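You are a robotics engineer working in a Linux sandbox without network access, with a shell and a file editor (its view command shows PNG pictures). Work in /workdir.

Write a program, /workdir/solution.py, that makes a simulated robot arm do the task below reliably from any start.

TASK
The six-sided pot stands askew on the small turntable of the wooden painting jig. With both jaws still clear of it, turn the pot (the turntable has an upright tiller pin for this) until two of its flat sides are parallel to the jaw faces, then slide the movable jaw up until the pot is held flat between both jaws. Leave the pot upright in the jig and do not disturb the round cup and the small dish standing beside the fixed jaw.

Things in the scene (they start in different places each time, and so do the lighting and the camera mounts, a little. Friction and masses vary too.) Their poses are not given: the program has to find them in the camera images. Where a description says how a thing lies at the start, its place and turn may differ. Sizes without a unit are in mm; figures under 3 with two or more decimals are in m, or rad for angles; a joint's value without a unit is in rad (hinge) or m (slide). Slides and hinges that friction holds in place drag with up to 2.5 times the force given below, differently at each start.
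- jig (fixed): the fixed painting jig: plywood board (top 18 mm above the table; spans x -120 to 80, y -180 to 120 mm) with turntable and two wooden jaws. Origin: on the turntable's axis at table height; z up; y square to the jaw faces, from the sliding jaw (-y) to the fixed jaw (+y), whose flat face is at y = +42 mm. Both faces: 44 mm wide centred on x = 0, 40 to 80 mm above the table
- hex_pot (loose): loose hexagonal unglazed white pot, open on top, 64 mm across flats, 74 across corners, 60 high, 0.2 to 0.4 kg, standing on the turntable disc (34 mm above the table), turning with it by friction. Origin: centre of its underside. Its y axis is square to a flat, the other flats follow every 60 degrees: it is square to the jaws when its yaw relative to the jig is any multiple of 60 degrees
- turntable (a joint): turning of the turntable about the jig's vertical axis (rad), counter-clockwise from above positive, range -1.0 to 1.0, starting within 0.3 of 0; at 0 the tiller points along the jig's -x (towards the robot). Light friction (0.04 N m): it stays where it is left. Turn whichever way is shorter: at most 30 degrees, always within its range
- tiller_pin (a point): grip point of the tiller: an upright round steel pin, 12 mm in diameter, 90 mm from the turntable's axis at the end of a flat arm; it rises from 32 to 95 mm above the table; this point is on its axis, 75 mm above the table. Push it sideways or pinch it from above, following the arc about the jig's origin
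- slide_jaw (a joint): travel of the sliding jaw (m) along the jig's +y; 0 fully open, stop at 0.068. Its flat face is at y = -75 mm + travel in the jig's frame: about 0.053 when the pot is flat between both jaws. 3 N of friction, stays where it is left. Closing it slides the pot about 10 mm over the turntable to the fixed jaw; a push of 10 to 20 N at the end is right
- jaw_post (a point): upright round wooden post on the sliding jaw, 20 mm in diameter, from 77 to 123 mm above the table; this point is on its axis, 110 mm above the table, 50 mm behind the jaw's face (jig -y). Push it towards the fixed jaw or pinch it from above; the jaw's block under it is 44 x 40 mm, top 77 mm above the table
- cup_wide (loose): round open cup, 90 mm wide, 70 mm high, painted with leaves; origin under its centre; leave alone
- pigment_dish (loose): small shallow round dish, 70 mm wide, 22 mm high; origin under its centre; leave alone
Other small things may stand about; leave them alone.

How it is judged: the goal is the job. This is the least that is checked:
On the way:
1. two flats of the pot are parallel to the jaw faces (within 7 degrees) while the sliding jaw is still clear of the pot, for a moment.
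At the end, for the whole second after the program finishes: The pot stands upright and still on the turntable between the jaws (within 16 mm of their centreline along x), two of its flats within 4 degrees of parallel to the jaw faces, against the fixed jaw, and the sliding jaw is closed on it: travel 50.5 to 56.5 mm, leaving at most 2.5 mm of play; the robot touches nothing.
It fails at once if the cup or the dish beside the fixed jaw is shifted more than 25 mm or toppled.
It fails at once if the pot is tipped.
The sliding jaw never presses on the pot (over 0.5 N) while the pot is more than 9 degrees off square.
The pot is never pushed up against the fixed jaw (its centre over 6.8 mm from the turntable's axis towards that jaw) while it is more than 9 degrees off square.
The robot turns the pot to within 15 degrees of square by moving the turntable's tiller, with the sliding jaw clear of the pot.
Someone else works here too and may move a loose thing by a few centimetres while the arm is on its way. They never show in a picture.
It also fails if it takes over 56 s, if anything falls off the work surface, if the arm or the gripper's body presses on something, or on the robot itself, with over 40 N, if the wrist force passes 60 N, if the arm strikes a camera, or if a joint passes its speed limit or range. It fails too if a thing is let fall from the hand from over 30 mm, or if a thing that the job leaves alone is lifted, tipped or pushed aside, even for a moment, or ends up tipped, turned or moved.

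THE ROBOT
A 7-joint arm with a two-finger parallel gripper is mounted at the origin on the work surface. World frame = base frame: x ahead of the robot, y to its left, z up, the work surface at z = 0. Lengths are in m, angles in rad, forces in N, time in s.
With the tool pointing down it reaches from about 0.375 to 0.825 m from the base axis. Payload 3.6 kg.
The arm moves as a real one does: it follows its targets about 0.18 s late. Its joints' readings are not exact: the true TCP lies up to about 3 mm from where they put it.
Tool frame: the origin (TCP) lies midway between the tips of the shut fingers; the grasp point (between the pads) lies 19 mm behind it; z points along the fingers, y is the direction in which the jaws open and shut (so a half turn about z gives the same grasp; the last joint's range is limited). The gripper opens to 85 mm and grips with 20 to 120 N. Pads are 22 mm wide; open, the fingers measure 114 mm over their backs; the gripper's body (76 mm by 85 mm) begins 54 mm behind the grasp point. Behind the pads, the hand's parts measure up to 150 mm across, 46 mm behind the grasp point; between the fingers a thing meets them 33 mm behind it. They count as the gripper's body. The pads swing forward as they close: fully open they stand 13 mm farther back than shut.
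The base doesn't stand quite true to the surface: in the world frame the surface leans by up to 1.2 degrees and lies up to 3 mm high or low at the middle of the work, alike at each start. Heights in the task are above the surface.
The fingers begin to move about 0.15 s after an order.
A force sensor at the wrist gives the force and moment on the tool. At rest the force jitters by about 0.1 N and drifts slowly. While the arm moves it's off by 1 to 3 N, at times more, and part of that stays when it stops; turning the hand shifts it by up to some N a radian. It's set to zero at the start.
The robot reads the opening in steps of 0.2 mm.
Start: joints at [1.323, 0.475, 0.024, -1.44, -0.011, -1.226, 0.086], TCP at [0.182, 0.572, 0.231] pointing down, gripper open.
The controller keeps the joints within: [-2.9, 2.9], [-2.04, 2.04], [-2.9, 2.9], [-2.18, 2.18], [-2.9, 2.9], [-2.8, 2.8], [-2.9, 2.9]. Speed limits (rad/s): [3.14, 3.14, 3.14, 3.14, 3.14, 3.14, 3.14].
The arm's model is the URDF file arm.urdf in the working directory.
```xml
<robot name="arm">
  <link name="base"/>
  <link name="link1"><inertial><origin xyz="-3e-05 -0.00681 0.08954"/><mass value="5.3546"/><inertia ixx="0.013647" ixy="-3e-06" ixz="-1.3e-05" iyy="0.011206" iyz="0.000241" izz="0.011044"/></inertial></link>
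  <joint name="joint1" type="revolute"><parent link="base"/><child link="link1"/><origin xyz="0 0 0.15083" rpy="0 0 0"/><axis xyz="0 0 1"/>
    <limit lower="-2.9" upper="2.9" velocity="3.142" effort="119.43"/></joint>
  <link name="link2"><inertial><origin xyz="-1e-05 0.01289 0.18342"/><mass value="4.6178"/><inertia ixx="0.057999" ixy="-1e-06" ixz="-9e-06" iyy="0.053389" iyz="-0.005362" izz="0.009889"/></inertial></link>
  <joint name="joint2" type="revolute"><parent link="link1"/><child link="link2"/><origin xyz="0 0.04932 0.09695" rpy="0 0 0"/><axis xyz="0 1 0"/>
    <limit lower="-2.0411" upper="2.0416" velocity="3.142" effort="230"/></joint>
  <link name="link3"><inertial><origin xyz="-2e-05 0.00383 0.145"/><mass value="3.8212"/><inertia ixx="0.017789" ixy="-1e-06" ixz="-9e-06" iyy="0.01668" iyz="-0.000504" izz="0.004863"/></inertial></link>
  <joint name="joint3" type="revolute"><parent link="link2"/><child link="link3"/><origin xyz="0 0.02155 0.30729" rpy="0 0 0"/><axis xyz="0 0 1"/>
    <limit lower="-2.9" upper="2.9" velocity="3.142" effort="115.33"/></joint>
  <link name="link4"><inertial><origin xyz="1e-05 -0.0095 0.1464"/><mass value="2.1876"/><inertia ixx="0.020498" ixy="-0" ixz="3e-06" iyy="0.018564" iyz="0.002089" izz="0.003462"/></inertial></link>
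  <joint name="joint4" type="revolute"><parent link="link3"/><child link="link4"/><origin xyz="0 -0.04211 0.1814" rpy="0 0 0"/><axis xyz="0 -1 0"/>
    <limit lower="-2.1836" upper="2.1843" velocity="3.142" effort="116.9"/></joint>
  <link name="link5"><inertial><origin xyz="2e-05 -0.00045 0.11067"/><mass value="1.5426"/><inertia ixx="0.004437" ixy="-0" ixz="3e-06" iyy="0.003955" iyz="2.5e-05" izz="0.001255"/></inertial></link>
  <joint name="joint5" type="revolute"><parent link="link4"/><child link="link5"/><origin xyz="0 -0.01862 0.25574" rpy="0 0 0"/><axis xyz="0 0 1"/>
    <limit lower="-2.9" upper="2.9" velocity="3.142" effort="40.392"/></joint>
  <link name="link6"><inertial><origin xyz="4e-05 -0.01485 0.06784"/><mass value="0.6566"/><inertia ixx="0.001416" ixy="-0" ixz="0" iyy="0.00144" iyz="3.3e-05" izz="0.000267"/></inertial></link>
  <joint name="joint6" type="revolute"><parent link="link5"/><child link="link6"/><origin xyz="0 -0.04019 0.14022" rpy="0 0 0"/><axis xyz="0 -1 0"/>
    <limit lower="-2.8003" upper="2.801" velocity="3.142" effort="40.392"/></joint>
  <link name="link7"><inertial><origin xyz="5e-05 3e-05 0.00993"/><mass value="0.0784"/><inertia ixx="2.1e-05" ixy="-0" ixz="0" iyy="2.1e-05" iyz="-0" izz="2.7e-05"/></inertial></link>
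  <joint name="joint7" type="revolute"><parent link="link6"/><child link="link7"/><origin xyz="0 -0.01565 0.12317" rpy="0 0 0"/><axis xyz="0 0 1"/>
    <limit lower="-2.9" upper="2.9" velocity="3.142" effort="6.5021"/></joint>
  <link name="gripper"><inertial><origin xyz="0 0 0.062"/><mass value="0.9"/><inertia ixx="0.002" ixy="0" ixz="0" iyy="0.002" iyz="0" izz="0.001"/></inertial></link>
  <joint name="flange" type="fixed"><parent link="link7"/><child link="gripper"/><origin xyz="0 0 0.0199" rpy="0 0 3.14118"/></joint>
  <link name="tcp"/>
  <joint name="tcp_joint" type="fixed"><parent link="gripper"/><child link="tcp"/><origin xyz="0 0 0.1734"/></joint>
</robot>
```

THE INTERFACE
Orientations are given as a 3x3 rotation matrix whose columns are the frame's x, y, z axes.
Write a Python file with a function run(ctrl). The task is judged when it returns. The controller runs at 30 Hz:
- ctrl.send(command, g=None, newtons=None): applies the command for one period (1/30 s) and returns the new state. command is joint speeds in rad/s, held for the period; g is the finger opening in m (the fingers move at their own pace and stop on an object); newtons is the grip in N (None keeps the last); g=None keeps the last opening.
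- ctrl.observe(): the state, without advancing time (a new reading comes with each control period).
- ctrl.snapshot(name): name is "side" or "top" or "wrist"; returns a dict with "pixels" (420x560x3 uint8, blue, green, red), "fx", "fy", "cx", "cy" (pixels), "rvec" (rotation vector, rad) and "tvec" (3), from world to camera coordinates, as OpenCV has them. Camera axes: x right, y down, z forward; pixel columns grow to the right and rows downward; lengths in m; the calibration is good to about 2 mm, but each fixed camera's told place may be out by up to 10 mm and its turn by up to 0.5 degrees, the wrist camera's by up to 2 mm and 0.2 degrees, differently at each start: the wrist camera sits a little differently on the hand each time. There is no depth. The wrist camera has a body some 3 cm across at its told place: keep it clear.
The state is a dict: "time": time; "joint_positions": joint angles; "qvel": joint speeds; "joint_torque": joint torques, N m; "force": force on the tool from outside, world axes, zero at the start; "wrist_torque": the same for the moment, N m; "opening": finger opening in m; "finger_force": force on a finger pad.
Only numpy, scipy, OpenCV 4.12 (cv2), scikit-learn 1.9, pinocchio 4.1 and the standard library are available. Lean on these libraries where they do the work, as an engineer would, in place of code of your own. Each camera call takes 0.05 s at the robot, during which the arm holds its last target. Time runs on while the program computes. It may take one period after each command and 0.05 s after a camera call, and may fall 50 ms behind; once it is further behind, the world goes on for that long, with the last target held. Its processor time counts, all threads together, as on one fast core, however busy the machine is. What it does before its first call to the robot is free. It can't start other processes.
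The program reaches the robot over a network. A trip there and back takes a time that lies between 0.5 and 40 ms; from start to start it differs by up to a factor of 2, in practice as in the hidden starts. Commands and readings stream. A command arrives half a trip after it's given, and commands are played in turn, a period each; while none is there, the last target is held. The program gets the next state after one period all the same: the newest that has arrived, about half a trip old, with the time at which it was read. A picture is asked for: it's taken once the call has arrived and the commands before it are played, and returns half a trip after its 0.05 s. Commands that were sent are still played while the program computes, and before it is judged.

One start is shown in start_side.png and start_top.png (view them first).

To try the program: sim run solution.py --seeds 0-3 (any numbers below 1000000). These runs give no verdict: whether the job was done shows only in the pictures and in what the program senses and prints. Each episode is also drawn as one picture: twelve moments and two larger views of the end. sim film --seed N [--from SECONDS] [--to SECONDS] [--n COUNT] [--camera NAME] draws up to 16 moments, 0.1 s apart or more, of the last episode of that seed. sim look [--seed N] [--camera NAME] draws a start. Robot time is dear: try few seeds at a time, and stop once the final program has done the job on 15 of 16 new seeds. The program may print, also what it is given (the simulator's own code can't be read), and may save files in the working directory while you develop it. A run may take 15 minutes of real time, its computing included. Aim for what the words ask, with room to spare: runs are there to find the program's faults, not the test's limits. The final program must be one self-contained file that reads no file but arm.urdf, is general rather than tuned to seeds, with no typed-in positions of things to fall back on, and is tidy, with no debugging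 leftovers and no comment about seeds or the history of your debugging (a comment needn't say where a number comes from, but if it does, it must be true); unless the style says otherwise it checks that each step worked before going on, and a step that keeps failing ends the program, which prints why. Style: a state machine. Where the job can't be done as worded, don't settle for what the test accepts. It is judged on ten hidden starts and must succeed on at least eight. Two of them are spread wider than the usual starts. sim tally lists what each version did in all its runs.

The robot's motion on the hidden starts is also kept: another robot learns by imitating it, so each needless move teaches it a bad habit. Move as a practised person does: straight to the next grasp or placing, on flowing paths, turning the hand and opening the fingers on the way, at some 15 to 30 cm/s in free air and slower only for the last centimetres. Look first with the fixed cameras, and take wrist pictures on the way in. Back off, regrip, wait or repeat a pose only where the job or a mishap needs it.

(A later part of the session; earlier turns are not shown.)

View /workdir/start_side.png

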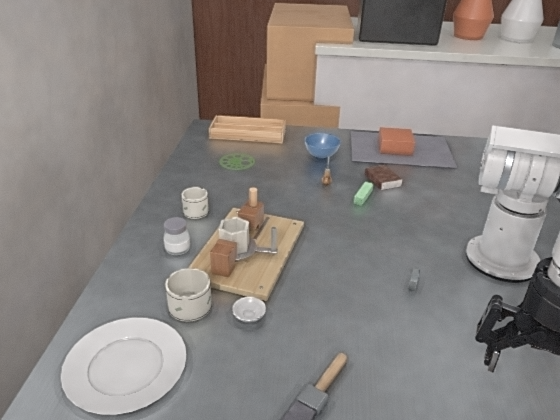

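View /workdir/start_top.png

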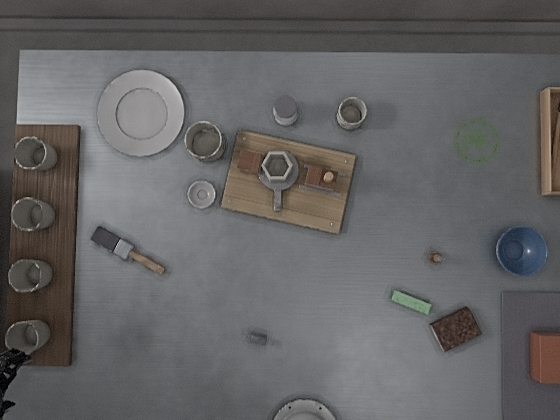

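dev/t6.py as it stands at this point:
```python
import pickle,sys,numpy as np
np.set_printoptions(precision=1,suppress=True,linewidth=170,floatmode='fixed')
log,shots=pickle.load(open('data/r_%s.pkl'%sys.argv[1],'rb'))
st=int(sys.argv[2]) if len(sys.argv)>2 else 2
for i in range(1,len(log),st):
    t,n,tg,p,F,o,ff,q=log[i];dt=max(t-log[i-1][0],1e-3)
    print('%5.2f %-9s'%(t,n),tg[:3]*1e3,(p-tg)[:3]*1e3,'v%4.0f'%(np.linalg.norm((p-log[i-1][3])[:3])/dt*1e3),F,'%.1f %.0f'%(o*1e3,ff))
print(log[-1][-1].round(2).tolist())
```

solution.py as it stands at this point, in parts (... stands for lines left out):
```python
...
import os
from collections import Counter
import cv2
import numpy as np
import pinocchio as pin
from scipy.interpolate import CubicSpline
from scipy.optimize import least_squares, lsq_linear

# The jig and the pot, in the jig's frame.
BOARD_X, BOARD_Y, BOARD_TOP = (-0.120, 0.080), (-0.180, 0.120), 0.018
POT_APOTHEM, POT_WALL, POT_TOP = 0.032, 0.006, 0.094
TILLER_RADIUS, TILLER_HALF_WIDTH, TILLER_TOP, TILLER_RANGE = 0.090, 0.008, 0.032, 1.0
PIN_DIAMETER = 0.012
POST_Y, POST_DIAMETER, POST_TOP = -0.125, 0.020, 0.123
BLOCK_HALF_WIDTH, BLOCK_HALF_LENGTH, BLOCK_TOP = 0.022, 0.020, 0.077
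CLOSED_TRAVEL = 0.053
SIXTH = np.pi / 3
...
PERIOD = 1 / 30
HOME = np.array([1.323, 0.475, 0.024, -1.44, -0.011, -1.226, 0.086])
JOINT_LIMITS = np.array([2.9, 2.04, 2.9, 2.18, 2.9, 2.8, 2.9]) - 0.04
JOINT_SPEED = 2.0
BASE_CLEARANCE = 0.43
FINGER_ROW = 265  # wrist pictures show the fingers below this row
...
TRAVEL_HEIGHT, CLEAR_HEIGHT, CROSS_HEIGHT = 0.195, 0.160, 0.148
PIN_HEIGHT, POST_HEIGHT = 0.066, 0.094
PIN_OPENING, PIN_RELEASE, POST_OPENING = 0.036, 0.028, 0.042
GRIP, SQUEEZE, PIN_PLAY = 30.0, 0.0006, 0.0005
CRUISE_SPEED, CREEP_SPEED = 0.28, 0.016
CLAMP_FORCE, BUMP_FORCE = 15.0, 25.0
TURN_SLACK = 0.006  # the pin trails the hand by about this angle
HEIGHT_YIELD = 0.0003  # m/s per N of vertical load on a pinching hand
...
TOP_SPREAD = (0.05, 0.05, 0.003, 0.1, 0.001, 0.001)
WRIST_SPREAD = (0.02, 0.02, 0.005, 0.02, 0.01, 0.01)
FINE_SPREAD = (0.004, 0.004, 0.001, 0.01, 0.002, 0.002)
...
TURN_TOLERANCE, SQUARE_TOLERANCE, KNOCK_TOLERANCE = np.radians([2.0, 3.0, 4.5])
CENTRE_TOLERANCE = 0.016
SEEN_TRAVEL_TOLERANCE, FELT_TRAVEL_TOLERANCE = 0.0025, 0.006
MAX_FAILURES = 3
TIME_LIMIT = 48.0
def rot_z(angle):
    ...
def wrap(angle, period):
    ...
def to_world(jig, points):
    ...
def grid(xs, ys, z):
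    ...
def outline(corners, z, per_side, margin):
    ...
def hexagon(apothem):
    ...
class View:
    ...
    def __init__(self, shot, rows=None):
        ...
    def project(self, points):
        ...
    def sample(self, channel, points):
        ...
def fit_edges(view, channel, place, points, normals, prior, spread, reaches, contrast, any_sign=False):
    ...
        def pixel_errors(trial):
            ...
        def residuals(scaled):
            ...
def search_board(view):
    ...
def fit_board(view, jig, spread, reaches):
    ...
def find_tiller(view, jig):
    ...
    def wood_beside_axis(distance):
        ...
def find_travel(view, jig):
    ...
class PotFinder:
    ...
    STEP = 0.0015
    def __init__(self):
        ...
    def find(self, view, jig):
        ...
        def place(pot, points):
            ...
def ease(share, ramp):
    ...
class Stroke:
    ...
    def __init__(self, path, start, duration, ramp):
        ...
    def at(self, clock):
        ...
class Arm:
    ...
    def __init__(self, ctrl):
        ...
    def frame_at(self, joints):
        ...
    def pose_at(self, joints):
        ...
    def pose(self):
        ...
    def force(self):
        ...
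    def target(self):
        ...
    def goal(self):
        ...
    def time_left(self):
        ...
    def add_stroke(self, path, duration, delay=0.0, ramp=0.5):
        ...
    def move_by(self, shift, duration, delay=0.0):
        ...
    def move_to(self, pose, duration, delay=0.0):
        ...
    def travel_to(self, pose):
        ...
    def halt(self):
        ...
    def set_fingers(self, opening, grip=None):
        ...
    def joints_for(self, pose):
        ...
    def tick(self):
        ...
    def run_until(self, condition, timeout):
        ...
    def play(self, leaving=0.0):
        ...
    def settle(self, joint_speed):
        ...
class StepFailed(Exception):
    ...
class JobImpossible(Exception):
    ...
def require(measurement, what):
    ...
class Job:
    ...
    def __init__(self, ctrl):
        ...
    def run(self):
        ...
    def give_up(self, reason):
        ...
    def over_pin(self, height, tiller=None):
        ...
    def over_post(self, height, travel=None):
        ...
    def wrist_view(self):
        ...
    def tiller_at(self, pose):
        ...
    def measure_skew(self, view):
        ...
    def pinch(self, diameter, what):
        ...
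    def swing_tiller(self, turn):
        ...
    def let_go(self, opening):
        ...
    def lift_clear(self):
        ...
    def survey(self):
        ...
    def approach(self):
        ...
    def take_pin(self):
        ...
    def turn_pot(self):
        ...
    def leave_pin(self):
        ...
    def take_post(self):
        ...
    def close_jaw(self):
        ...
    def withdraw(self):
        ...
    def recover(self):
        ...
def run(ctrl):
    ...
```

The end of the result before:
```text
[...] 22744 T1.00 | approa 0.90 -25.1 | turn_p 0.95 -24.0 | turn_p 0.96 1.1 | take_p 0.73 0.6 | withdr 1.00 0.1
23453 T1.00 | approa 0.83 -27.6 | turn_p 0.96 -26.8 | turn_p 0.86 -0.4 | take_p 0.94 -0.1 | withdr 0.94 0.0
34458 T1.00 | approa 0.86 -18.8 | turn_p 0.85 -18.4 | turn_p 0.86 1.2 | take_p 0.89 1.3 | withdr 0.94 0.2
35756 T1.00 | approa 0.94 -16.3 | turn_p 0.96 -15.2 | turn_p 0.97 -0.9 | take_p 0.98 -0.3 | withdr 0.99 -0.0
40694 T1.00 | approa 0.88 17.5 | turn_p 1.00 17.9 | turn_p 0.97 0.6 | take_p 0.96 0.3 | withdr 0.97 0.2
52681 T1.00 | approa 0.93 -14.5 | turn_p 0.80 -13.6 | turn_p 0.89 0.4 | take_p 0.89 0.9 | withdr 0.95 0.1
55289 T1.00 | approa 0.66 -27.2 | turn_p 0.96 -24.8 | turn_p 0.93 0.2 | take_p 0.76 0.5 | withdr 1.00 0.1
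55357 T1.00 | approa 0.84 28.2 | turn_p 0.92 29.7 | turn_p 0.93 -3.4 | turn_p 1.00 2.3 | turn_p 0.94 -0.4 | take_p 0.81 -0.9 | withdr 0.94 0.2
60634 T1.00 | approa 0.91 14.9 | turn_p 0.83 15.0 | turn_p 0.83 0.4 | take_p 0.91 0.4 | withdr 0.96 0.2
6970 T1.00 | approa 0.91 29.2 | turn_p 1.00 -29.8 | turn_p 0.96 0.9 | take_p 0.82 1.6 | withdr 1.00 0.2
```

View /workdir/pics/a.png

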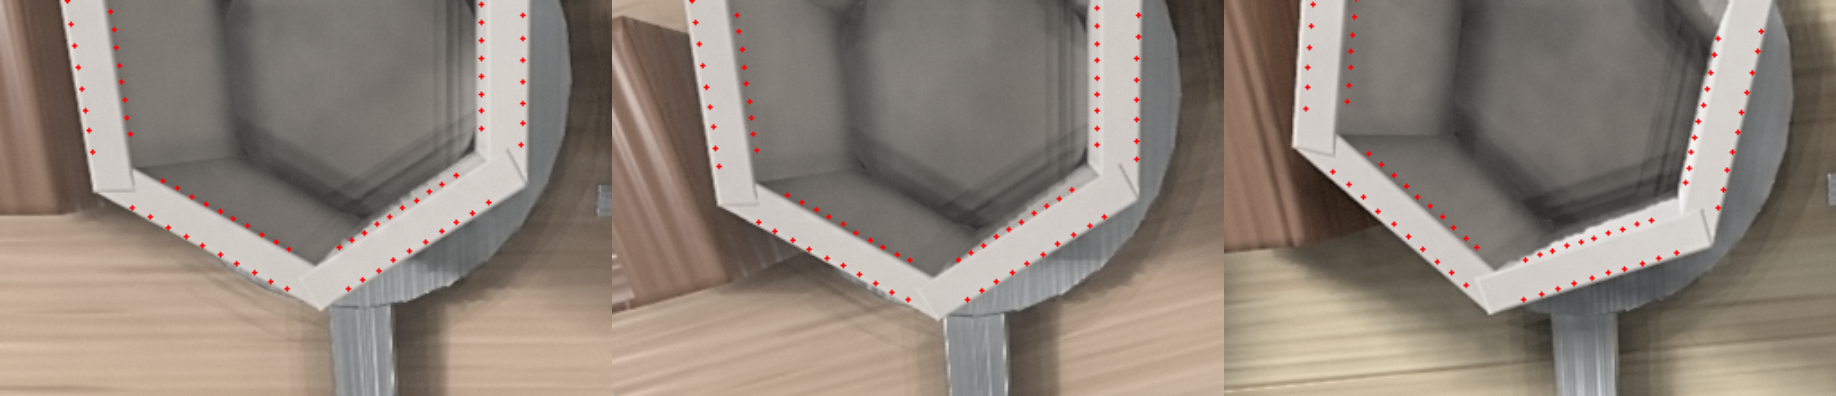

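```bash
cd /workdir; sed -i 's/0.032, 0.006, 0.094/0.032, 0.0055, 0.094/' solution.py
cat solution.py dev/tail.py - > dev_run.py <<'E'
_tp=Job.take_pin;_cj=Job.close_jaw;_n={}
def take_pin(self):
    if 'a' not in _n:
        _n['a']=1;self.jig=self.jig.copy();self.jig[:3]+=rot_z(self.jig[3]+self.tiller)@[-.024,0,0]
        try: return _tp(self)
        finally: self.jig[:3]+=rot_z(self.jig[3]+self.tiller)@[.020,0,0]
    return _tp(self)
def close_jaw(self):
    if 'b' not in _n:
        _n['b']=1;self.arm.move_to(self.over_post(POST_HEIGHT,.04),.8);self.arm.settle(.04);return self.withdraw
    return _cj(self)
Job.take_pin=take_pin;Job.close_jaw=close_jaw
E
sim run dev_run.py --seeds 15-15; sed -n '/^class Job:/,$p' solution.py; awk 'length>120' solution.py
```

```text
seed 15: ran (20.27 s, 0.05 s of it while the program computed)
  peaks (forces smoothed over 0.04 s; joint_speed as a share of its limit): {'wrist_N': 17.17, 'joint_speed': 0.31}
  printed:
     0.00 survey     [ 0.5413  0.0111 -0.0019 -0.3176  0.     -0.    ] til 0.055 trav 0.002 pot None F [0. 0. 0.]
     2.73 approach   [ 0.5434  0.0049 -0.0061 -0.3106  0.0015 -0.0055] til 0.045 trav 0.002 pot None F [ 0.1 -0.2  0.8]
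     4.76 take_pin   [ 0.5395  0.006  -0.0061 -0.3106  0.0015 -0.0055] til 0.045 trav 0.002 pot None F [-0.  -0.2  0.3]
    take_pin: the fingers did not shut on the tiller pin
     5.79 recover    [ 0.5395  0.006  -0.0061 -0.3106  0.0015 -0.0055] til 0.045 trav 0.002 pot None F [-0.  -0.2  0.4]
     6.86 approach   [ 0.5427  0.0065 -0.0054 -0.3079  0.0026 -0.008 ] til 0.04 trav 0.0016 pot None F [-0.1 -0.2  0.8]
     8.11 take_pin   [ 0.5427  0.0065 -0.0054 -0.3079  0.0026 -0.008 ] til 0.04 trav 0.0016 pot None F [-0.3 -0.9  1.2]
     9.03 turn_pot   [ 0.5427  0.0065 -0.0054 -0.3079  0.0026 -0.008 ] til 0.321 trav 0.0016 pot [-0.0002  0.0004  0.0171] F [-0.4  0.4 -0.7]
     9.58 leave_pin  [ 0.5427  0.0065 -0.0054 -0.3079  0.0026 -0.008 ] til 0.321 trav 0.0016 pot [-0.0002  0.0004  0.0171] F [-1.1 -1.  -1.4]
    11.13 take_post  [ 0.5427  0.0065 -0.0054 -0.3079  0.0026 -0.008 ] til 0.321 trav 0.002 pot [-0.0002  0.0004  0.0171] F [-0.9 -3.   3. ]
    12.00 close_jaw  [ 0.5427  0.0065 -0.0054 -0.3079  0.0026 -0.008 ] til 0.321 trav 0.002 pot [-0.0002  0.0004  0.0171] F [ 1.7 -8.5  4.7]
    13.07 withdraw   [ 0.5401  0.0074 -0.0055 -0.3057  0.0025 -0.0081] til 0.321 trav 0.0356 pot [0.0007 0.0008 0.0289] F [-0.3 -0.6  0.3]
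    withdraw: the pot is +1.7 deg off square, the jaw at 35.6 mm
    13.95 recover    [ 0.5401  0.0074 -0.0055 -0.3057  0.0025 -0.0081] til 0.321 trav 0.0356 pot [0.0007 0.0008 0.0289] F [-0.2 -0.3 -0.2]
    15.02 approach   [ 0.5414  0.0073 -0.0055 -0.3057  0.0042 -0.0101] til 0.305 trav 0.0364 pot [0.0007 0.0008 0.0289] F [0.1 1.1 1. ]
    16.59 take_post  [ 0.5414  0.0073 -0.0055 -0.3057  0.0042 -0.0101] til 0.305 trav 0.0364 pot [0.0007 0.0008 0.0289] F [-0.6 -3.4  2.9]
    17.86 close_jaw  [ 0.5414  0.0073 -0.0055 -0.3057  0.0042 -0.0101] til 0.305 trav 0.0505 pot [0.0007 0.0008 0.0289] F [  0.5 -17.7  -0.3]
    18.93 withdraw   [ 0.5404  0.0071 -0.0055 -0.3053  0.0041 -0.0101] til 0.305 trav 0.054 pot [ 0.0014  0.0113 -0.0199] F [-1.2  0.1 -0.1]
    Done: pot -1.1 deg off square and +1.4 mm off the centreline, jaw travel 54.0 mm.
    key 48142
seed 15 drawn, picture: /workdir/pics/film_31_15.png
1 run
class Job:
    """Each state is a method that returns the next state, or None when the job is done."""

    def __init__(self, ctrl):
        self.ctrl = ctrl
        self.pot_finder = PotFinder()
        self.arm = Arm(ctrl)
        self.jig = self.tiller = self.travel = self.pot = None

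    def run(self):
        state, failures = self.survey, Counter()
        while state is not None:
            try:
                if self.arm.state["time"] > TIME_LIMIT:
                    raise JobImpossible("out of time")
                state = state()
            except StepFailed as failure:
                name = state.__name__
                failures[name] += 1
                print(f"{name}: {failure}")
                if failures[name] >= MAX_FAILURES:
                    return self.give_up(f"{name} failed {MAX_FAILURES} times, last because: {failure}")
                state = self.survey if self.jig is None else self.recover
            except JobImpossible as reason:
                return self.give_up(reason)
        print(f"Done: pot {np.degrees(self.pot[2]):+.1f} deg off square and {1000 * self.pot[0]:+.1f} mm off "
              f"the centreline, jaw travel {1000 * self.travel:.1f} mm.")

    def give_up(self, reason):
        print(f"Stopped: {reason}.")
        if self.jig is not None:
            try:
                self.lift_clear()
            except StepFailed as failure:
                print(f"Could not lift the hand clear: {failure}.")

    # Helpers.

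    def over_pin(self, height, tiller=None):
        """Hand pose on the tiller pin's axis, the fingers shutting along the pin's arc."""
        tiller = self.tiller if tiller is None else tiller
        return np.r_[to_world(self.jig, rot_z(tiller) @ [-TILLER_RADIUS, 0.0, height]), self.jig[3] + tiller]

    def over_post(self, height, travel=None):
        """Hand pose on the jaw post's axis, the fingers shutting along the slide."""
        travel = self.travel if travel is None else travel
        return np.r_[to_world(self.jig, [0.0, POST_Y + travel, height]), self.jig[3]]

    def wrist_view(self):
        return View(self.ctrl.snapshot("wrist"), FINGER_ROW)

    def tiller_at(self, pose):
        """The turntable angle that puts the pin under a hand pose."""
        x, y, _ = rot_z(-self.jig[3]) @ (pose[:3] - to_world(self.jig, [0.0, 0.0, PIN_HEIGHT]))
        return np.arctan2(-y, -x)

    def measure_skew(self, view):
        """From a sharp picture: refine the jig's pose, if enough board shows, and measure the pot."""
        jig = fit_board(view, self.jig, FINE_SPREAD, (0.008, 0.003))
        self.jig = self.jig if jig is None else jig
        self.pot = require(self.pot_finder.find(view, self.jig), "the pot")
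        return self.pot[2]

    def pinch(self, diameter, what):
        arm = self.arm
        arm.play(leaving=0.1)
        arm.set_fingers(diameter - SQUEEZE, GRIP)
        arm.play()
        arm.free_force = arm.force
        arm.move_by([0.0, 0.0, 0.001, 0.0], 0.2)  # the pads swing forward as they shut
        if not arm.run_until(lambda: arm.state["finger_force"] > 2.0 and arm.state["opening"] < diameter + 0.001, 1.0):
            raise StepFailed(f"the fingers did not shut on the {what}")

    def swing_tiller(self, turn):
        """Carry the pin along its arc, counting the turn from where the hand really is."""
        arm = self.arm
        present, commanded = self.tiller_at(arm.pose), self.tiller_at(arm.goal)
        if abs(present + turn) > TILLER_RANGE - 0.05:
            turn -= np.copysign(SIXTH, turn)
        self.tiller = present + turn + np.copysign(TURN_SLACK, turn)
        sweep = self.tiller - commanded
        shares = np.linspace(0, 1, 5)
        arc = np.array([self.over_pin(PIN_HEIGHT, commanded + sweep * share) for share in shares])
        arm.add_stroke(CubicSpline(shares, arc - arc[0]), 0.3 + abs(sweep))
        arm.settle(0.04)

    def let_go(self, opening):
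        arm = self.arm
        loose = min(arm.state["opening"] + 0.003, opening - 0.002)
        arm.set_fingers(opening)
        arm.free_force = None
        if not arm.run_until(lambda: arm.state["opening"] > loose, 1.0):
            raise StepFailed("the fingers did not open")

    def lift_clear(self):
        arm = self.arm
        arm.play()
        self.let_go(PIN_RELEASE if arm.state["opening"] < PIN_DIAMETER + 0.004 else POST_OPENING)
        arm.move_by([0.0, 0.0, max(0.0, self.jig[2] + CLEAR_HEIGHT - arm.goal[2]), 0.0], 0.8)
        arm.play()

    # States.

    def survey(self):
        """Find the jig, its tiller and its sliding jaw with the top camera."""
        view = View(self.ctrl.snapshot("top"))
        jig = require(fit_board(view, search_board(view), TOP_SPREAD, (0.02, 0.008)), "the jig")
        self.tiller = require(find_tiller(view, jig), "the tiller")
        self.jig, self.travel = jig, find_travel(view, jig)
        return self.approach

    def approach(self):
        """Swing over the tiller pin and measure the jig with the wrist camera while arriving."""
        arm = self.arm
        arm.set_fingers(PIN_OPENING)
        arm.travel_to(self.over_pin(TRAVEL_HEIGHT))
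        arm.move_to(self.over_pin(CLEAR_HEIGHT), 0.75, delay=arm.time_left - 0.5)
        arm.play(leaving=0.39)
        view = self.wrist_view()
        self.jig = require(fit_board(view, self.jig, WRIST_SPREAD, (0.028, 0.007, 0.003)), "the jig's board")
        self.tiller = require(find_tiller(view, self.jig), "the tiller")
        travel = find_travel(view, self.jig)  # the post can lie outside this picture
        self.travel = require(self.travel if travel is None else travel, "the jaw post")
        pot = self.pot_finder.find(view, self.jig)
        return self.take_post if pot is not None and abs(pot[2]) < SQUARE_TOLERANCE else self.take_pin

    def take_pin(self):
        """Come down on the tiller pin and pinch it."""
        arm = self.arm
        if self.travel > CLOSED_TRAVEL - 0.015:
            raise JobImpossible("the pot is askew and the sliding jaw is too close for it to turn")
        arm.move_to(self.over_pin(CLEAR_HEIGHT), 0.4)
        arm.move_to(self.over_pin(PIN_HEIGHT), 0.9)
        self.pinch(PIN_DIAMETER, "tiller pin")
        arm.set_fingers(PIN_DIAMETER + PIN_PLAY)  # guided rather than clamped, the pin cannot bind
        arm.tick()
        return self.turn_pot

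    def turn_pot(self):
        """Swing the tiller until the wrist camera sees the pot square."""
        skew = self.measure_skew(self.wrist_view())
        for _ in range(MAX_FAILURES):
            self.swing_tiller(-skew)
            skew = self.measure_skew(self.wrist_view())
            if abs(skew) < TURN_TOLERANCE:
                return self.leave_pin
        raise StepFailed(f"the pot is still {np.degrees(skew):+.1f} deg off square")

    def leave_pin(self):
        """Let go of the pin and start rising."""
        arm = self.arm
        self.let_go(PIN_RELEASE)
        arm.move_by([0.0, 0.0, CROSS_HEIGHT - PIN_HEIGHT, 0.0], 0.65)
        arm.play(leaving=0.38)
        return self.take_post

    def take_post(self):
        """Cross to the jaw's post, check on the way that the pot is square, and pinch the post."""
        arm = self.arm
        self.travel = max(self.travel, 0.002)  # so that the pinch cannot pull the jaw against its open stop
        crossing = self.over_post(CROSS_HEIGHT)
        duration = max(0.8, 2 * np.linalg.norm((crossing - arm.goal)[:3]) / (1.1 * CRUISE_SPEED))
        arm.move_to(crossing, duration)
        arm.set_fingers(POST_OPENING)
        arm.play(leaving=duration - 0.25)
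        pot = self.pot_finder.find(self.wrist_view(), self.jig)  # a second opinion; motion may blur it
        if pot is not None and abs(pot[2]) > KNOCK_TOLERANCE:
            raise StepFailed(f"the pot has turned {np.degrees(pot[2]):+.1f} deg off square")
        arm.play(leaving=0.32)
        arm.move_to(self.over_post(POST_HEIGHT), 0.7)
        self.pinch(POST_DIAMETER, "jaw post")
        return self.close_jaw

    def close_jaw(self):
        """Slide the jaw up, creeping the last millimetres until the pot is clamped."""
        arm = self.arm
        start = self.over_post(POST_HEIGHT, 0.0)
        forward = self.over_post(POST_HEIGHT, 1.0) - start
        duration = 0.7
        arm.move_by(forward * max(0.0, CLOSED_TRAVEL - CREEP_SPEED * duration - self.travel), duration)
        deadline, held = arm.clock + 5.0, 0
        while held < 3:
            push = (arm.free_force - arm.force) @ forward[:3]
            self.travel = (arm.pose - start)[:3] @ forward[:3]
            if push > 2 * CLAMP_FORCE or arm.clock > deadline or self.travel > CLOSED_TRAVEL + FELT_TRAVEL_TOLERANCE:
                arm.halt()
                raise StepFailed(f"the jaw stands at {1000 * self.travel:.1f} mm with a push of {push:.0f} N")
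            clamped = push > CLAMP_FORCE - 1.5 and self.travel > CLOSED_TRAVEL - FELT_TRAVEL_TOLERANCE
            held = held + 1 if clamped else 0
            arm.base = arm.base + forward * CREEP_SPEED * PERIOD * np.clip((CLAMP_FORCE - push) / 6, -1, 1)
            arm.tick()
        return self.withdraw

    def withdraw(self):
        """Let go, rise clear, and check the result with the wrist camera."""
        arm = self.arm
        arm.move_to(arm.pose, 0.2)  # ease off, so that the arm does not spring forward when freed
        self.let_go(POST_OPENING)
        arm.move_by([0.0, 0.0, CLEAR_HEIGHT - POST_HEIGHT, 0.0], 0.6)
        arm.move_by(np.r_[rot_z(self.jig[3]) @ [-0.04, 0.0, 0.0], 0.0], 0.5, delay=0.3)
        arm.settle(0.15)
        view = self.wrist_view()
        skew = self.measure_skew(view)
        self.travel = require(find_travel(view, self.jig), "the jaw post")
        if abs(self.pot[0]) > CENTRE_TOLERANCE:
            raise JobImpossible(f"the pot is clamped {1000 * self.pot[0]:+.0f} mm off the jaws' centreline")
        if abs(skew) > SQUARE_TOLERANCE or abs(self.travel - CLOSED_TRAVEL) > SEEN_TRAVEL_TOLERANCE:
            raise StepFailed(f"the pot is {np.degrees(skew):+.1f} deg off square, "
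                             f"the jaw at {1000 * self.travel:.1f} mm")
        return None

    def recover(self):
        """Get clear of the jig, then look again; the new picture decides which step is due."""
        self.lift_clear()
        return self.approach


def run(ctrl):
    cv2.setNumThreads(1)
    Job(ctrl).run()
```

```bash
cd /workdir; python dev/t6.py 48142 | tail -38 | head -26; python -c "
import pickle,cv2
s=pickle.load(open('data/r_48142.pkl','rb'))[1];cv2.imwrite('pics/a.png',cv2.resize(s[-1][1]['pixels'],None,fx=2,fy=2))"
```

View /workdir/pics/a.png

```text
16.52 take_post [513.7 -77.6  88.9] [-0.0 -1.0 -0.2] v   7 [-0.3 -0.2 -0.2] 26.2 0
16.59 take_post [513.7 -77.6  88.9] [-0.9 -3.3  0.0] v  18 [-0.6 -3.4  2.9] 19.7 9
16.66 close_jaw [514.1 -76.6  89.0] [-1.1 -4.0 -0.0] v   9 [-0.7 -5.6  3.2] 19.7 11
16.73 close_jaw [514.5 -75.4  89.1] [-1.5 -5.2 -0.1] v   1 [-0.6 -5.3  2.7] 19.7 11
16.79 close_jaw [514.9 -73.9  89.2] [-2.0 -6.7 -0.2] v   1 [-0.5 -5.3  2.1] 19.7 11
16.86 close_jaw [515.5 -72.1  89.2] [-2.5 -8.4 -0.2] v   1 [-0.6 -6.0 -1.1] 19.7 11
16.93 close_jaw [516.1 -70.2  89.2] [-2.8 -9.5 -0.2] v  20 [-1.0 -7.9 -1.0] 19.7 11
16.99 close_jaw [516.7 -68.2  89.3] [ -3.0 -10.0  -0.3] v  23 [-0.6 -8.0  2.6] 19.7 11
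17.06 close_jaw [517.3 -66.4  89.3] [ -3.0 -10.2  -0.4] v  26 [ 1.5 -8.1  3.2] 19.7 12
17.12 close_jaw [517.8 -64.7  89.4] [ -3.0 -10.1  -0.4] v  28 [ 2.5 -8.8  2.5] 19.7 11
17.19 close_jaw [518.2 -63.4  89.5] [-2.8 -9.8 -0.5] v  26 [ 1.5 -9.4  2.6] 19.7 12
17.26 close_jaw [518.6 -62.3  89.6] [-2.6 -9.3 -0.6] v  24 [ 0.9 -9.1  2.7] 19.7 12
17.32 close_jaw [518.9 -61.3  89.6] [-2.5 -9.0 -0.6] v  22 [ 1.1 -9.5  2.1] 19.7 11
17.39 close_jaw [519.2 -60.3  89.7] [-2.4 -8.7 -0.7] v  19 [ 1.2 -9.6  1.5] 19.7 11
17.46 close_jaw [519.5 -59.2  89.8] [-2.3 -8.6 -0.7] v  17 [ 1.6 -9.4  1.0] 19.7 11
17.52 close_jaw [519.9 -58.2  89.8] [-2.3 -8.6 -0.7] v  16 [ 2.1 -9.4  0.3] 19.7 11
17.59 close_jaw [520.2 -57.2  89.8] [-2.3 -8.6 -0.8] v  16 [ 2.3 -9.5  0.2] 19.7 11
17.66 close_jaw [520.5 -56.2  89.8] [-2.3 -8.7 -0.8] v  16 [ 2.0 -9.1 -0.1] 19.7 11
17.73 close_jaw [520.8 -55.3  89.8] [-2.5 -9.1 -0.8] v   1 [  1.6 -13.4  -0.2] 19.7 12
17.79 close_jaw [520.9 -55.0  89.9] [-2.5 -9.3 -0.8] v   0 [  0.9 -16.4  -0.1] 19.7 12
17.86 close_jaw [520.8 -55.2  89.9] [-2.5 -9.1 -0.8] v   0 [  0.5 -17.7  -0.3] 19.7 13
17.93 withdraw  [520.3 -57.0  89.7] [-2.0 -7.3 -0.6] v   1 [  0.5 -17.9  -0.2] 19.7 13
17.99 withdraw  [518.8 -62.5  89.2] [-0.5 -1.8 -0.2] v   0 [  0.4 -17.4   0.0] 19.7 13
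18.06 withdraw  [518.4 -64.3  89.1] [ 0.2  2.7 -0.5] v  73 [-1.0 -3.6  1.2] 25.6 1
18.12 withdraw  [518.4 -64.3  89.7] [-0.8  6.3 -1.5] v  50 [-3.8 -0.7  2.1] 35.5 0
18.19 withdraw  [518.4 -64.3  93.4] [ 0.1  7.5 -5.3] v  23 [-0.2  0.9 -0.7] 41.9 0
```

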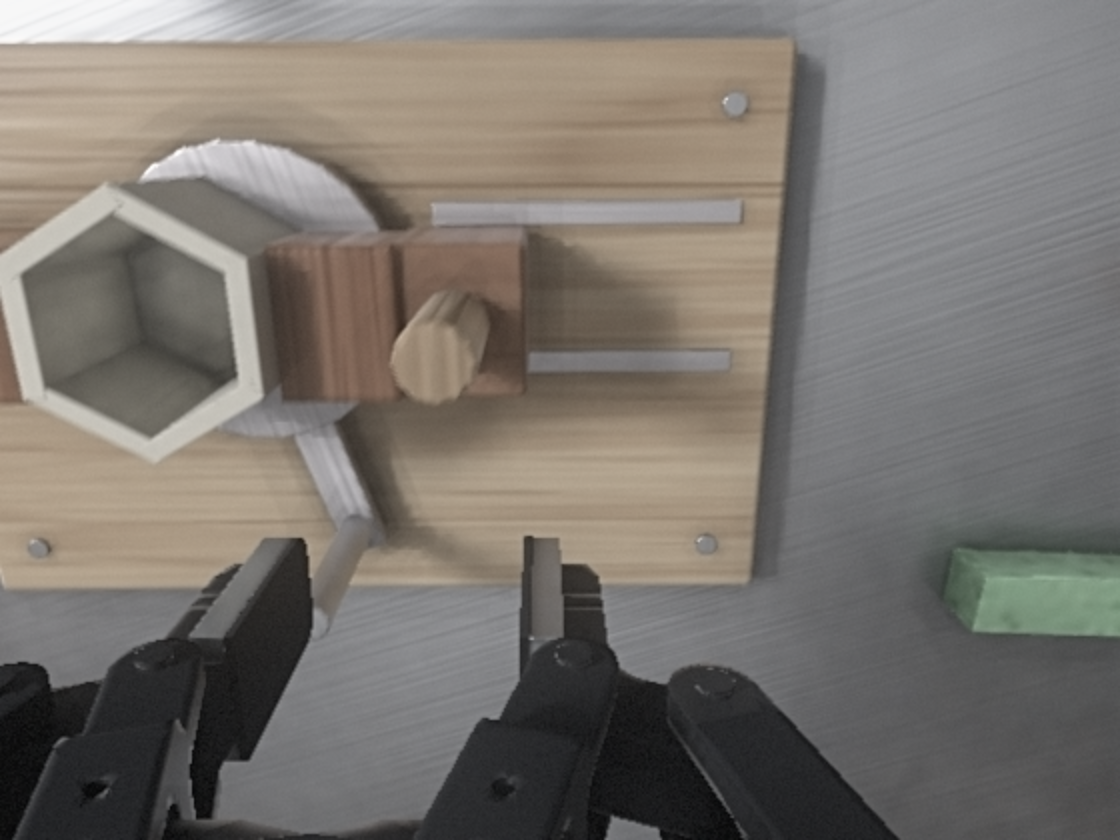

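```bash
cd /workdir; python - <<'E'
s=open('solution.py').read()
a="""            if abs(skew) < TURN_TOLERANCE:
"""
s=s.replace(a,a+"""                print(f"Pot turned to {np.degrees(skew):+.1f} deg off square, the sliding jaw still open.")
""")
a='''    def pinch(self, diameter, what):
'''
s=s.replace(a,a+'''        """Shut the fingers lightly on an upright rod as the hand arrives, and confirm it by touch."""
''')
open('solution.py','w').write(s)
E
sim run solution.py --seeds 100-107 | grep -v drawn
```

```text
seed 100: ran (11.08 s)
  peaks (forces smoothed over 0.04 s; joint_speed as a share of its limit): {'wrist_N': 16.03, 'joint_speed': 0.33}
  printed:
    Pot turned to +1.0 deg off square, the sliding jaw still open.
    Done: pot +0.3 deg off square and +2.1 mm off the centreline, jaw travel 53.2 mm.
seed 101: ran (11.4 s, 0.06 s of it while the program computed)
  peaks (forces smoothed over 0.04 s; joint_speed as a share of its limit): {'wrist_N': 19.18, 'joint_speed': 0.42}
  printed:
    Pot turned to +0.9 deg off square, the sliding jaw still open.
    Done: pot +0.3 deg off square and +0.9 mm off the centreline, jaw travel 53.6 mm.
seed 102: ran (11.6 s, 0.05 s of it while the program computed)
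  peaks (forces smoothed over 0.04 s; joint_speed as a share of its limit): {'wrist_N': 17.41, 'joint_speed': 0.36}
  printed:
    Pot turned to +0.3 deg off square, the sliding jaw still open.
    Done: pot -0.0 deg off square and +1.5 mm off the centreline, jaw travel 53.2 mm.
seed 103: ran (11.92 s, 0.07 s of it while the program computed)
  peaks (forces smoothed over 0.04 s; joint_speed as a share of its limit): {'wrist_N': 19.58, 'joint_speed': 0.41}
  printed:
    Pot turned to -0.6 deg off square, the sliding jaw still open.
    Done: pot +0.1 deg off square and -1.9 mm off the centreline, jaw travel 54.0 mm.
seed 104: ran (10.95 s)
  peaks (forces smoothed over 0.04 s; joint_speed as a share of its limit): {'wrist_N': 15.14, 'joint_speed': 0.35}
  printed:
    Pot turned to +1.2 deg off square, the sliding jaw still open.
    Done: pot +0.3 deg off square and +0.7 mm off the centreline, jaw travel 53.2 mm.
seed 105: ran (11.36 s, 0.05 s of it while the program computed)
  peaks (forces smoothed over 0.04 s; joint_speed as a share of its limit): {'wrist_N': 17.01, 'joint_speed': 0.4}
  printed:
    Pot turned to +0.7 deg off square, the sliding jaw still open.
    Done: pot +0.4 deg off square and +0.8 mm off the centreline, jaw travel 53.6 mm.
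seed 106: ran (11.65 s)
  peaks (forces smoothed over 0.04 s; joint_speed as a share of its limit): {'wrist_N': 16.15, 'joint_speed': 0.29}
  printed:
    Pot turned to -0.9 deg off square, the sliding jaw still open.
    Done: pot -0.3 deg off square and -2.8 mm off the centreline, jaw travel 53.2 mm.
seed 107: ran (11.07 s, 0.05 s of it while the program computed)
  peaks (forces smoothed over 0.04 s; joint_speed as a share of its limit): {'wrist_N': 20.51, 'joint_speed': 0.35}
  printed:
    Pot turned to -0.1 deg off square, the sliding jaw still open.
    Done: pot +0.0 deg off square and -2.7 mm off the centreline, jaw travel 54.0 mm.
8 run
```

```bash
cd /workdir; sim run solution.py --seeds 108-115 | grep -v drawn; sim tally | tail -4; python - <<'E'
import cv2,glob,numpy as np
ims=[]
for s in range(100,116):
    im=cv2.imread(glob.glob(f'pics/film_*_{s}.png')[0]);a=cv2.resize(im[675:1000,:600],(450,244));cv2.putText(a,str(s),(380,235),0,.7,(0,255,255),2);ims.append(a)
cv2.imwrite('pics/a.png',np.vstack([np.hstack(ims[i:i+4]) for i in range(0,16,4)]))
E
sim film --seed 103 --from 3 --to 10.5 --n 16 --camera side
```

View /workdir/pics/a.png

```text
seed 108: ran (10.99 s, 0.08 s of it while the program computed)
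  peaks (forces smoothed over 0.04 s; joint_speed as a share of its limit): {'wrist_N': 18.22, 'joint_speed': 0.4}
  printed:
    Pot turned to -0.2 deg off square, the sliding jaw still open.
    Done: pot +0.0 deg off square and -2.2 mm off the centreline, jaw travel 53.2 mm.
seed 109: ran (10.97 s, 0.08 s of it while the program computed)
  peaks (forces smoothed over 0.04 s; joint_speed as a share of its limit): {'wrist_N': 18.35, 'joint_speed': 0.26}
  printed:
    Pot turned to +0.8 deg off square, the sliding jaw still open.
    Done: pot -0.2 deg off square and -2.6 mm off the centreline, jaw travel 54.0 mm.
seed 110: ran (11.41 s)
  peaks (forces smoothed over 0.04 s; joint_speed as a share of its limit): {'wrist_N': 18.03, 'joint_speed': 0.5}
  printed:
    Pot turned to +0.1 deg off square, the sliding jaw still open.
    Done: pot +0.6 deg off square and -3.3 mm off the centreline, jaw travel 53.6 mm.
seed 111: ran (11.39 s, 0.07 s of it while the program computed)
  peaks (forces smoothed over 0.04 s; joint_speed as a share of its limit): {'wrist_N': 20.19, 'joint_speed': 0.35}
  printed:
    Pot turned to -1.1 deg off square, the sliding jaw still open.
    Done: pot -0.0 deg off square and +1.1 mm off the centreline, jaw travel 54.0 mm.
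seed 112: ran (11.02 s, 0.05 s of it while the program computed)
  peaks (forces smoothed over 0.04 s; joint_speed as a share of its limit): {'wrist_N': 16.88, 'joint_speed': 0.38}
  printed:
    Pot turned to +1.6 deg off square, the sliding jaw still open.
    Done: pot +0.5 deg off square and +2.0 mm off the centreline, jaw travel 52.8 mm.
seed 113: ran (11.58 s, 0.07 s of it while the program computed)
  peaks (forces smoothed over 0.04 s; joint_speed as a share of its limit): {'wrist_N': 17.55, 'joint_speed': 0.36}
  printed:
    Pot turned to +0.1 deg off square, the sliding jaw still open.
    Done: pot +0.3 deg off square and -0.1 mm off the centreline, jaw travel 53.6 mm.
seed 114: ran (11.85 s, 0.11 s of it while the program computed)
  peaks (forces smoothed over 0.04 s; joint_speed as a share of its limit): {'wrist_N': 20.98, 'joint_speed': 0.31}
  printed:
    Pot turned to -1.5 deg off square, the sliding jaw still open.
    Done: pot +0.0 deg off square and -2.3 mm off the centreline, jaw travel 54.0 mm.
seed 115: ran (11.27 s, 0.05 s of it while the program computed)
  peaks (forces smoothed over 0.04 s; joint_speed as a share of its limit): {'wrist_N': 18.98, 'joint_speed': 0.54}
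  printed:
    Pot turned to +0.7 deg off square, the sliding jaw still open.
    Done: pot +0.2 deg off square and -0.5 mm off the centreline, jaw travel 53.6 mm.
8 run
version 7, dev_run.py: 5 runs, on seeds 2,8-11; peak wrist force 22 N, highest fall 0 mm, largest shift of a thing to be left alone 0 mm
version 8, dev_run.py: 4 runs, on seeds 11-14; peak wrist force 22 N, highest fall 0 mm, largest shift of a thing to be left alone 0 mm
version 9, dev_run.py: 1 runs, on seeds 15; peak wrist force 17 N, highest fall 0 mm, largest shift of a thing to be left alone 0 mm
version 10, solution.py as it stands: 16 runs, on seeds 100-115; peak wrist force 21 N, highest fall 0 mm, largest shift of a thing to be left alone 0 mm
picture: /workdir/pics/part_0_103.png
```

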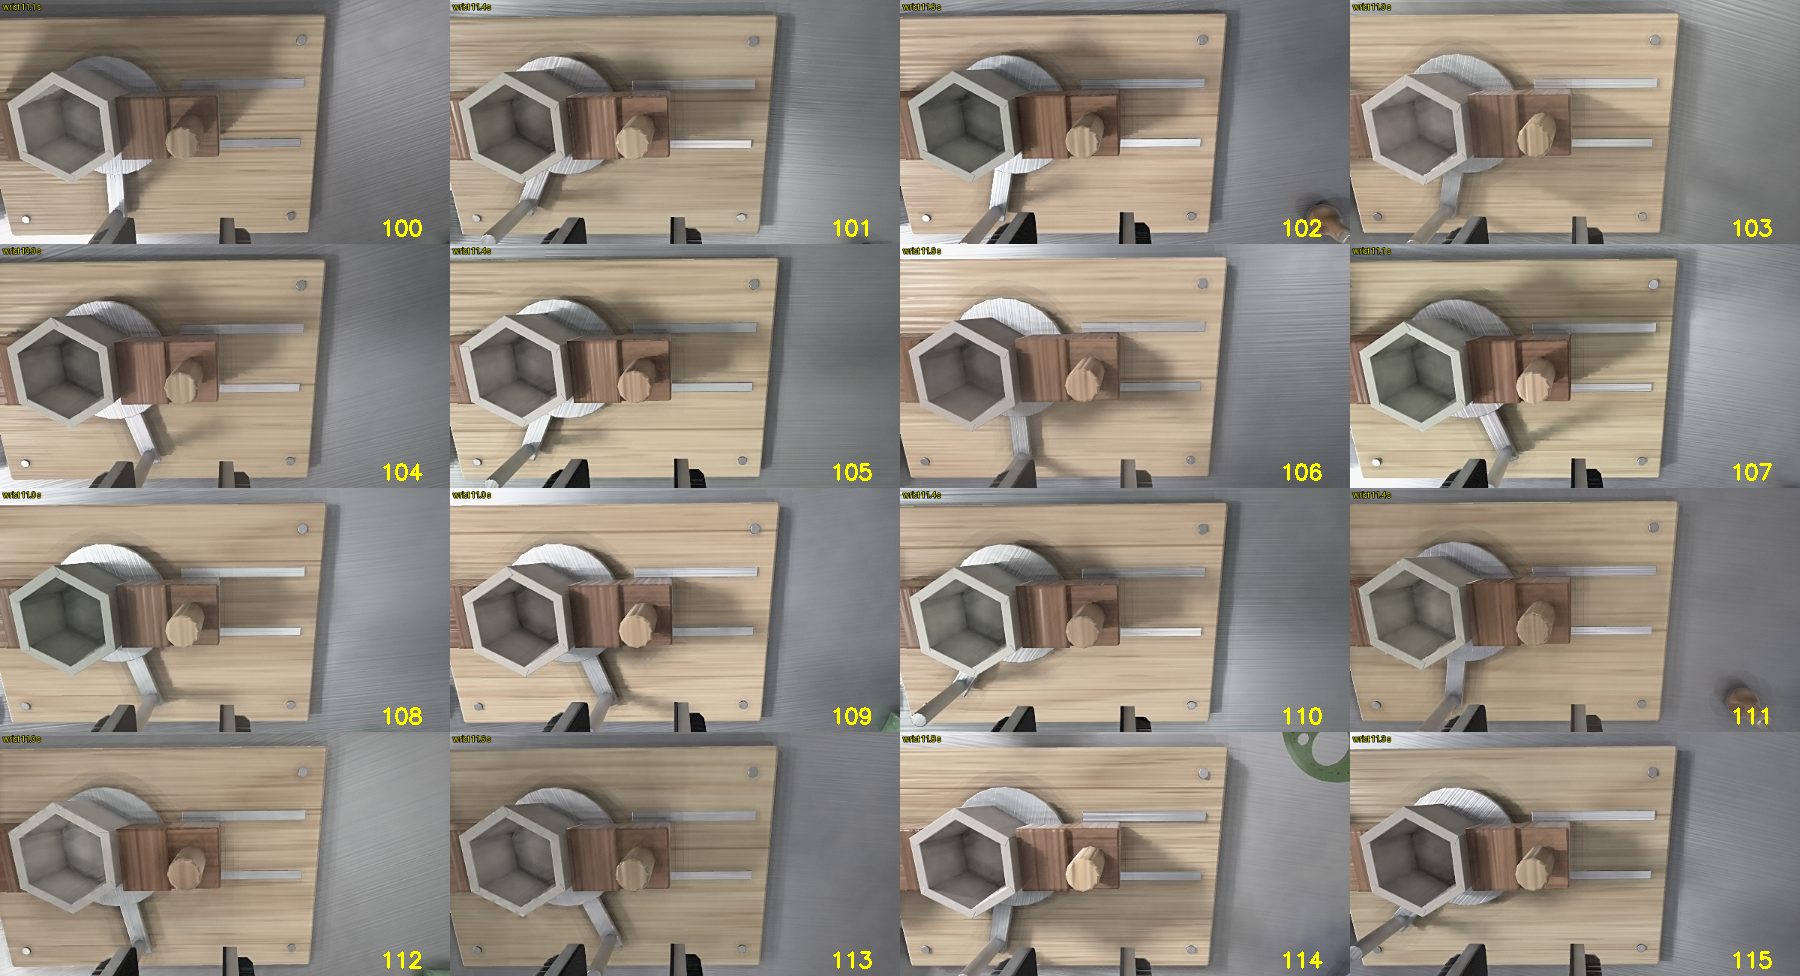

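View /workdir/pics/part_0_103.png

```bash
cd /workdir; rm -f dev_run.py; sed -n 1,60p solution.py; sim tally | tail -1
```

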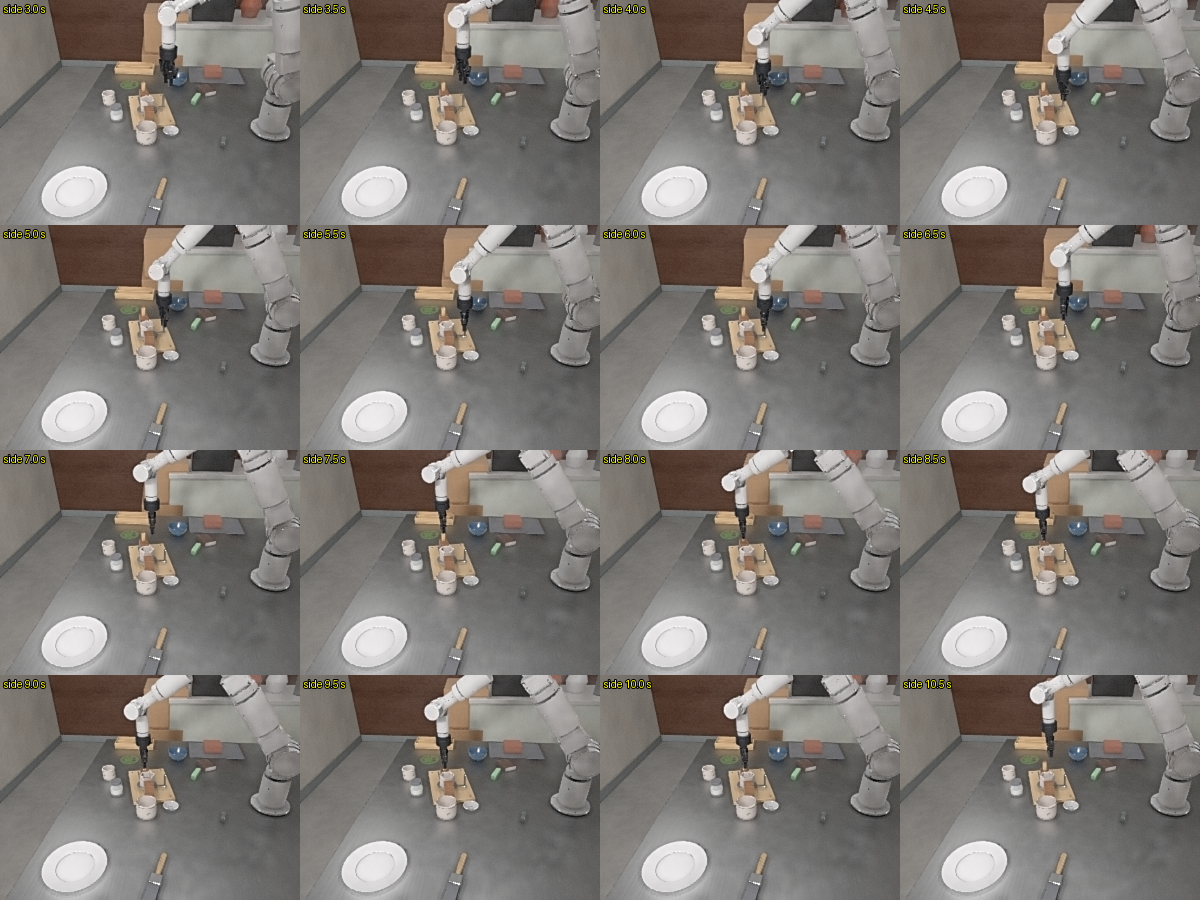

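```text
"""Square the hexagonal pot with the turntable's tiller, then close the jig's sliding jaw on it.

The top camera finds the jig; wrist pictures taken on the way in refine it. The arm's path is a
sum of overlapping smooth strokes, so corners and corrections blend into one flowing motion.
Units are m, rad, s and N. A hand pose is (x, y, z, yaw) with the fingers pointing down.
"""
import os
from collections import Counter

import cv2
import numpy as np
import pinocchio as pin
from scipy.interpolate import CubicSpline
from scipy.optimize import least_squares, lsq_linear

# The jig and the pot, in the jig's frame.
BOARD_X, BOARD_Y, BOARD_TOP = (-0.120, 0.080), (-0.180, 0.120), 0.018
POT_APOTHEM, POT_WALL, POT_TOP = 0.032, 0.0055, 0.094
TILLER_RADIUS, TILLER_HALF_WIDTH, TILLER_TOP, TILLER_RANGE = 0.090, 0.008, 0.032, 1.0
PIN_DIAMETER = 0.012
POST_Y, POST_DIAMETER, POST_TOP = -0.125, 0.020, 0.123
BLOCK_HALF_WIDTH, BLOCK_HALF_LENGTH, BLOCK_TOP = 0.022, 0.020, 0.077
CLOSED_TRAVEL = 0.053
SIXTH = np.pi / 3

# The robot.
PERIOD = 1 / 30
HOME = np.array([1.323, 0.475, 0.024, -1.44, -0.011, -1.226, 0.086])
JOINT_LIMITS = np.array([2.9, 2.04, 2.9, 2.18, 2.9, 2.8, 2.9]) - 0.04
JOINT_SPEED = 2.0
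BASE_CLEARANCE = 0.43
FINGER_ROW = 265  # wrist pictures show the fingers below this row

# The motion: fingertip heights above the table, finger openings, speeds and forces.
TRAVEL_HEIGHT, CLEAR_HEIGHT, CROSS_HEIGHT = 0.195, 0.160, 0.148
PIN_HEIGHT, POST_HEIGHT = 0.066, 0.094
PIN_OPENING, PIN_RELEASE, POST_OPENING = 0.036, 0.028, 0.042
GRIP, SQUEEZE, PIN_PLAY = 30.0, 0.0006, 0.0005
CRUISE_SPEED, CREEP_SPEED = 0.28, 0.016
CLAMP_FORCE, BUMP_FORCE = 15.0, 25.0
TURN_SLACK = 0.006  # the pin trails the hand by about this angle
HEIGHT_YIELD = 0.0003  # m/s per N of vertical load on a pinching hand

# How far off the jig's pose may be before a fit: in the top picture, the first wrist one, later ones.
TOP_SPREAD = (0.05, 0.05, 0.003, 0.1, 0.001, 0.001)
WRIST_SPREAD = (0.02, 0.02, 0.005, 0.02, 0.01, 0.01)
FINE_SPREAD = (0.004, 0.004, 0.001, 0.01, 0.002, 0.002)

# What counts as done.
TURN_TOLERANCE, SQUARE_TOLERANCE, KNOCK_TOLERANCE = np.radians([2.0, 3.0, 4.5])
CENTRE_TOLERANCE = 0.016
SEEN_TRAVEL_TOLERANCE, FELT_TRAVEL_TOLERANCE = 0.0025, 0.006
MAX_FAILURES = 3
TIME_LIMIT = 48.0


# ---------------------------------------------------------------------------------- geometry

def rot_z(angle):
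    c, s = np.cos(angle), np.sin(angle)
version 10, solution.py as it stands: 16 runs, on seeds 100-115; peak wrist force 21 N, highest fall 0 mm, largest shift of a thing to be left alone 0 mm
```

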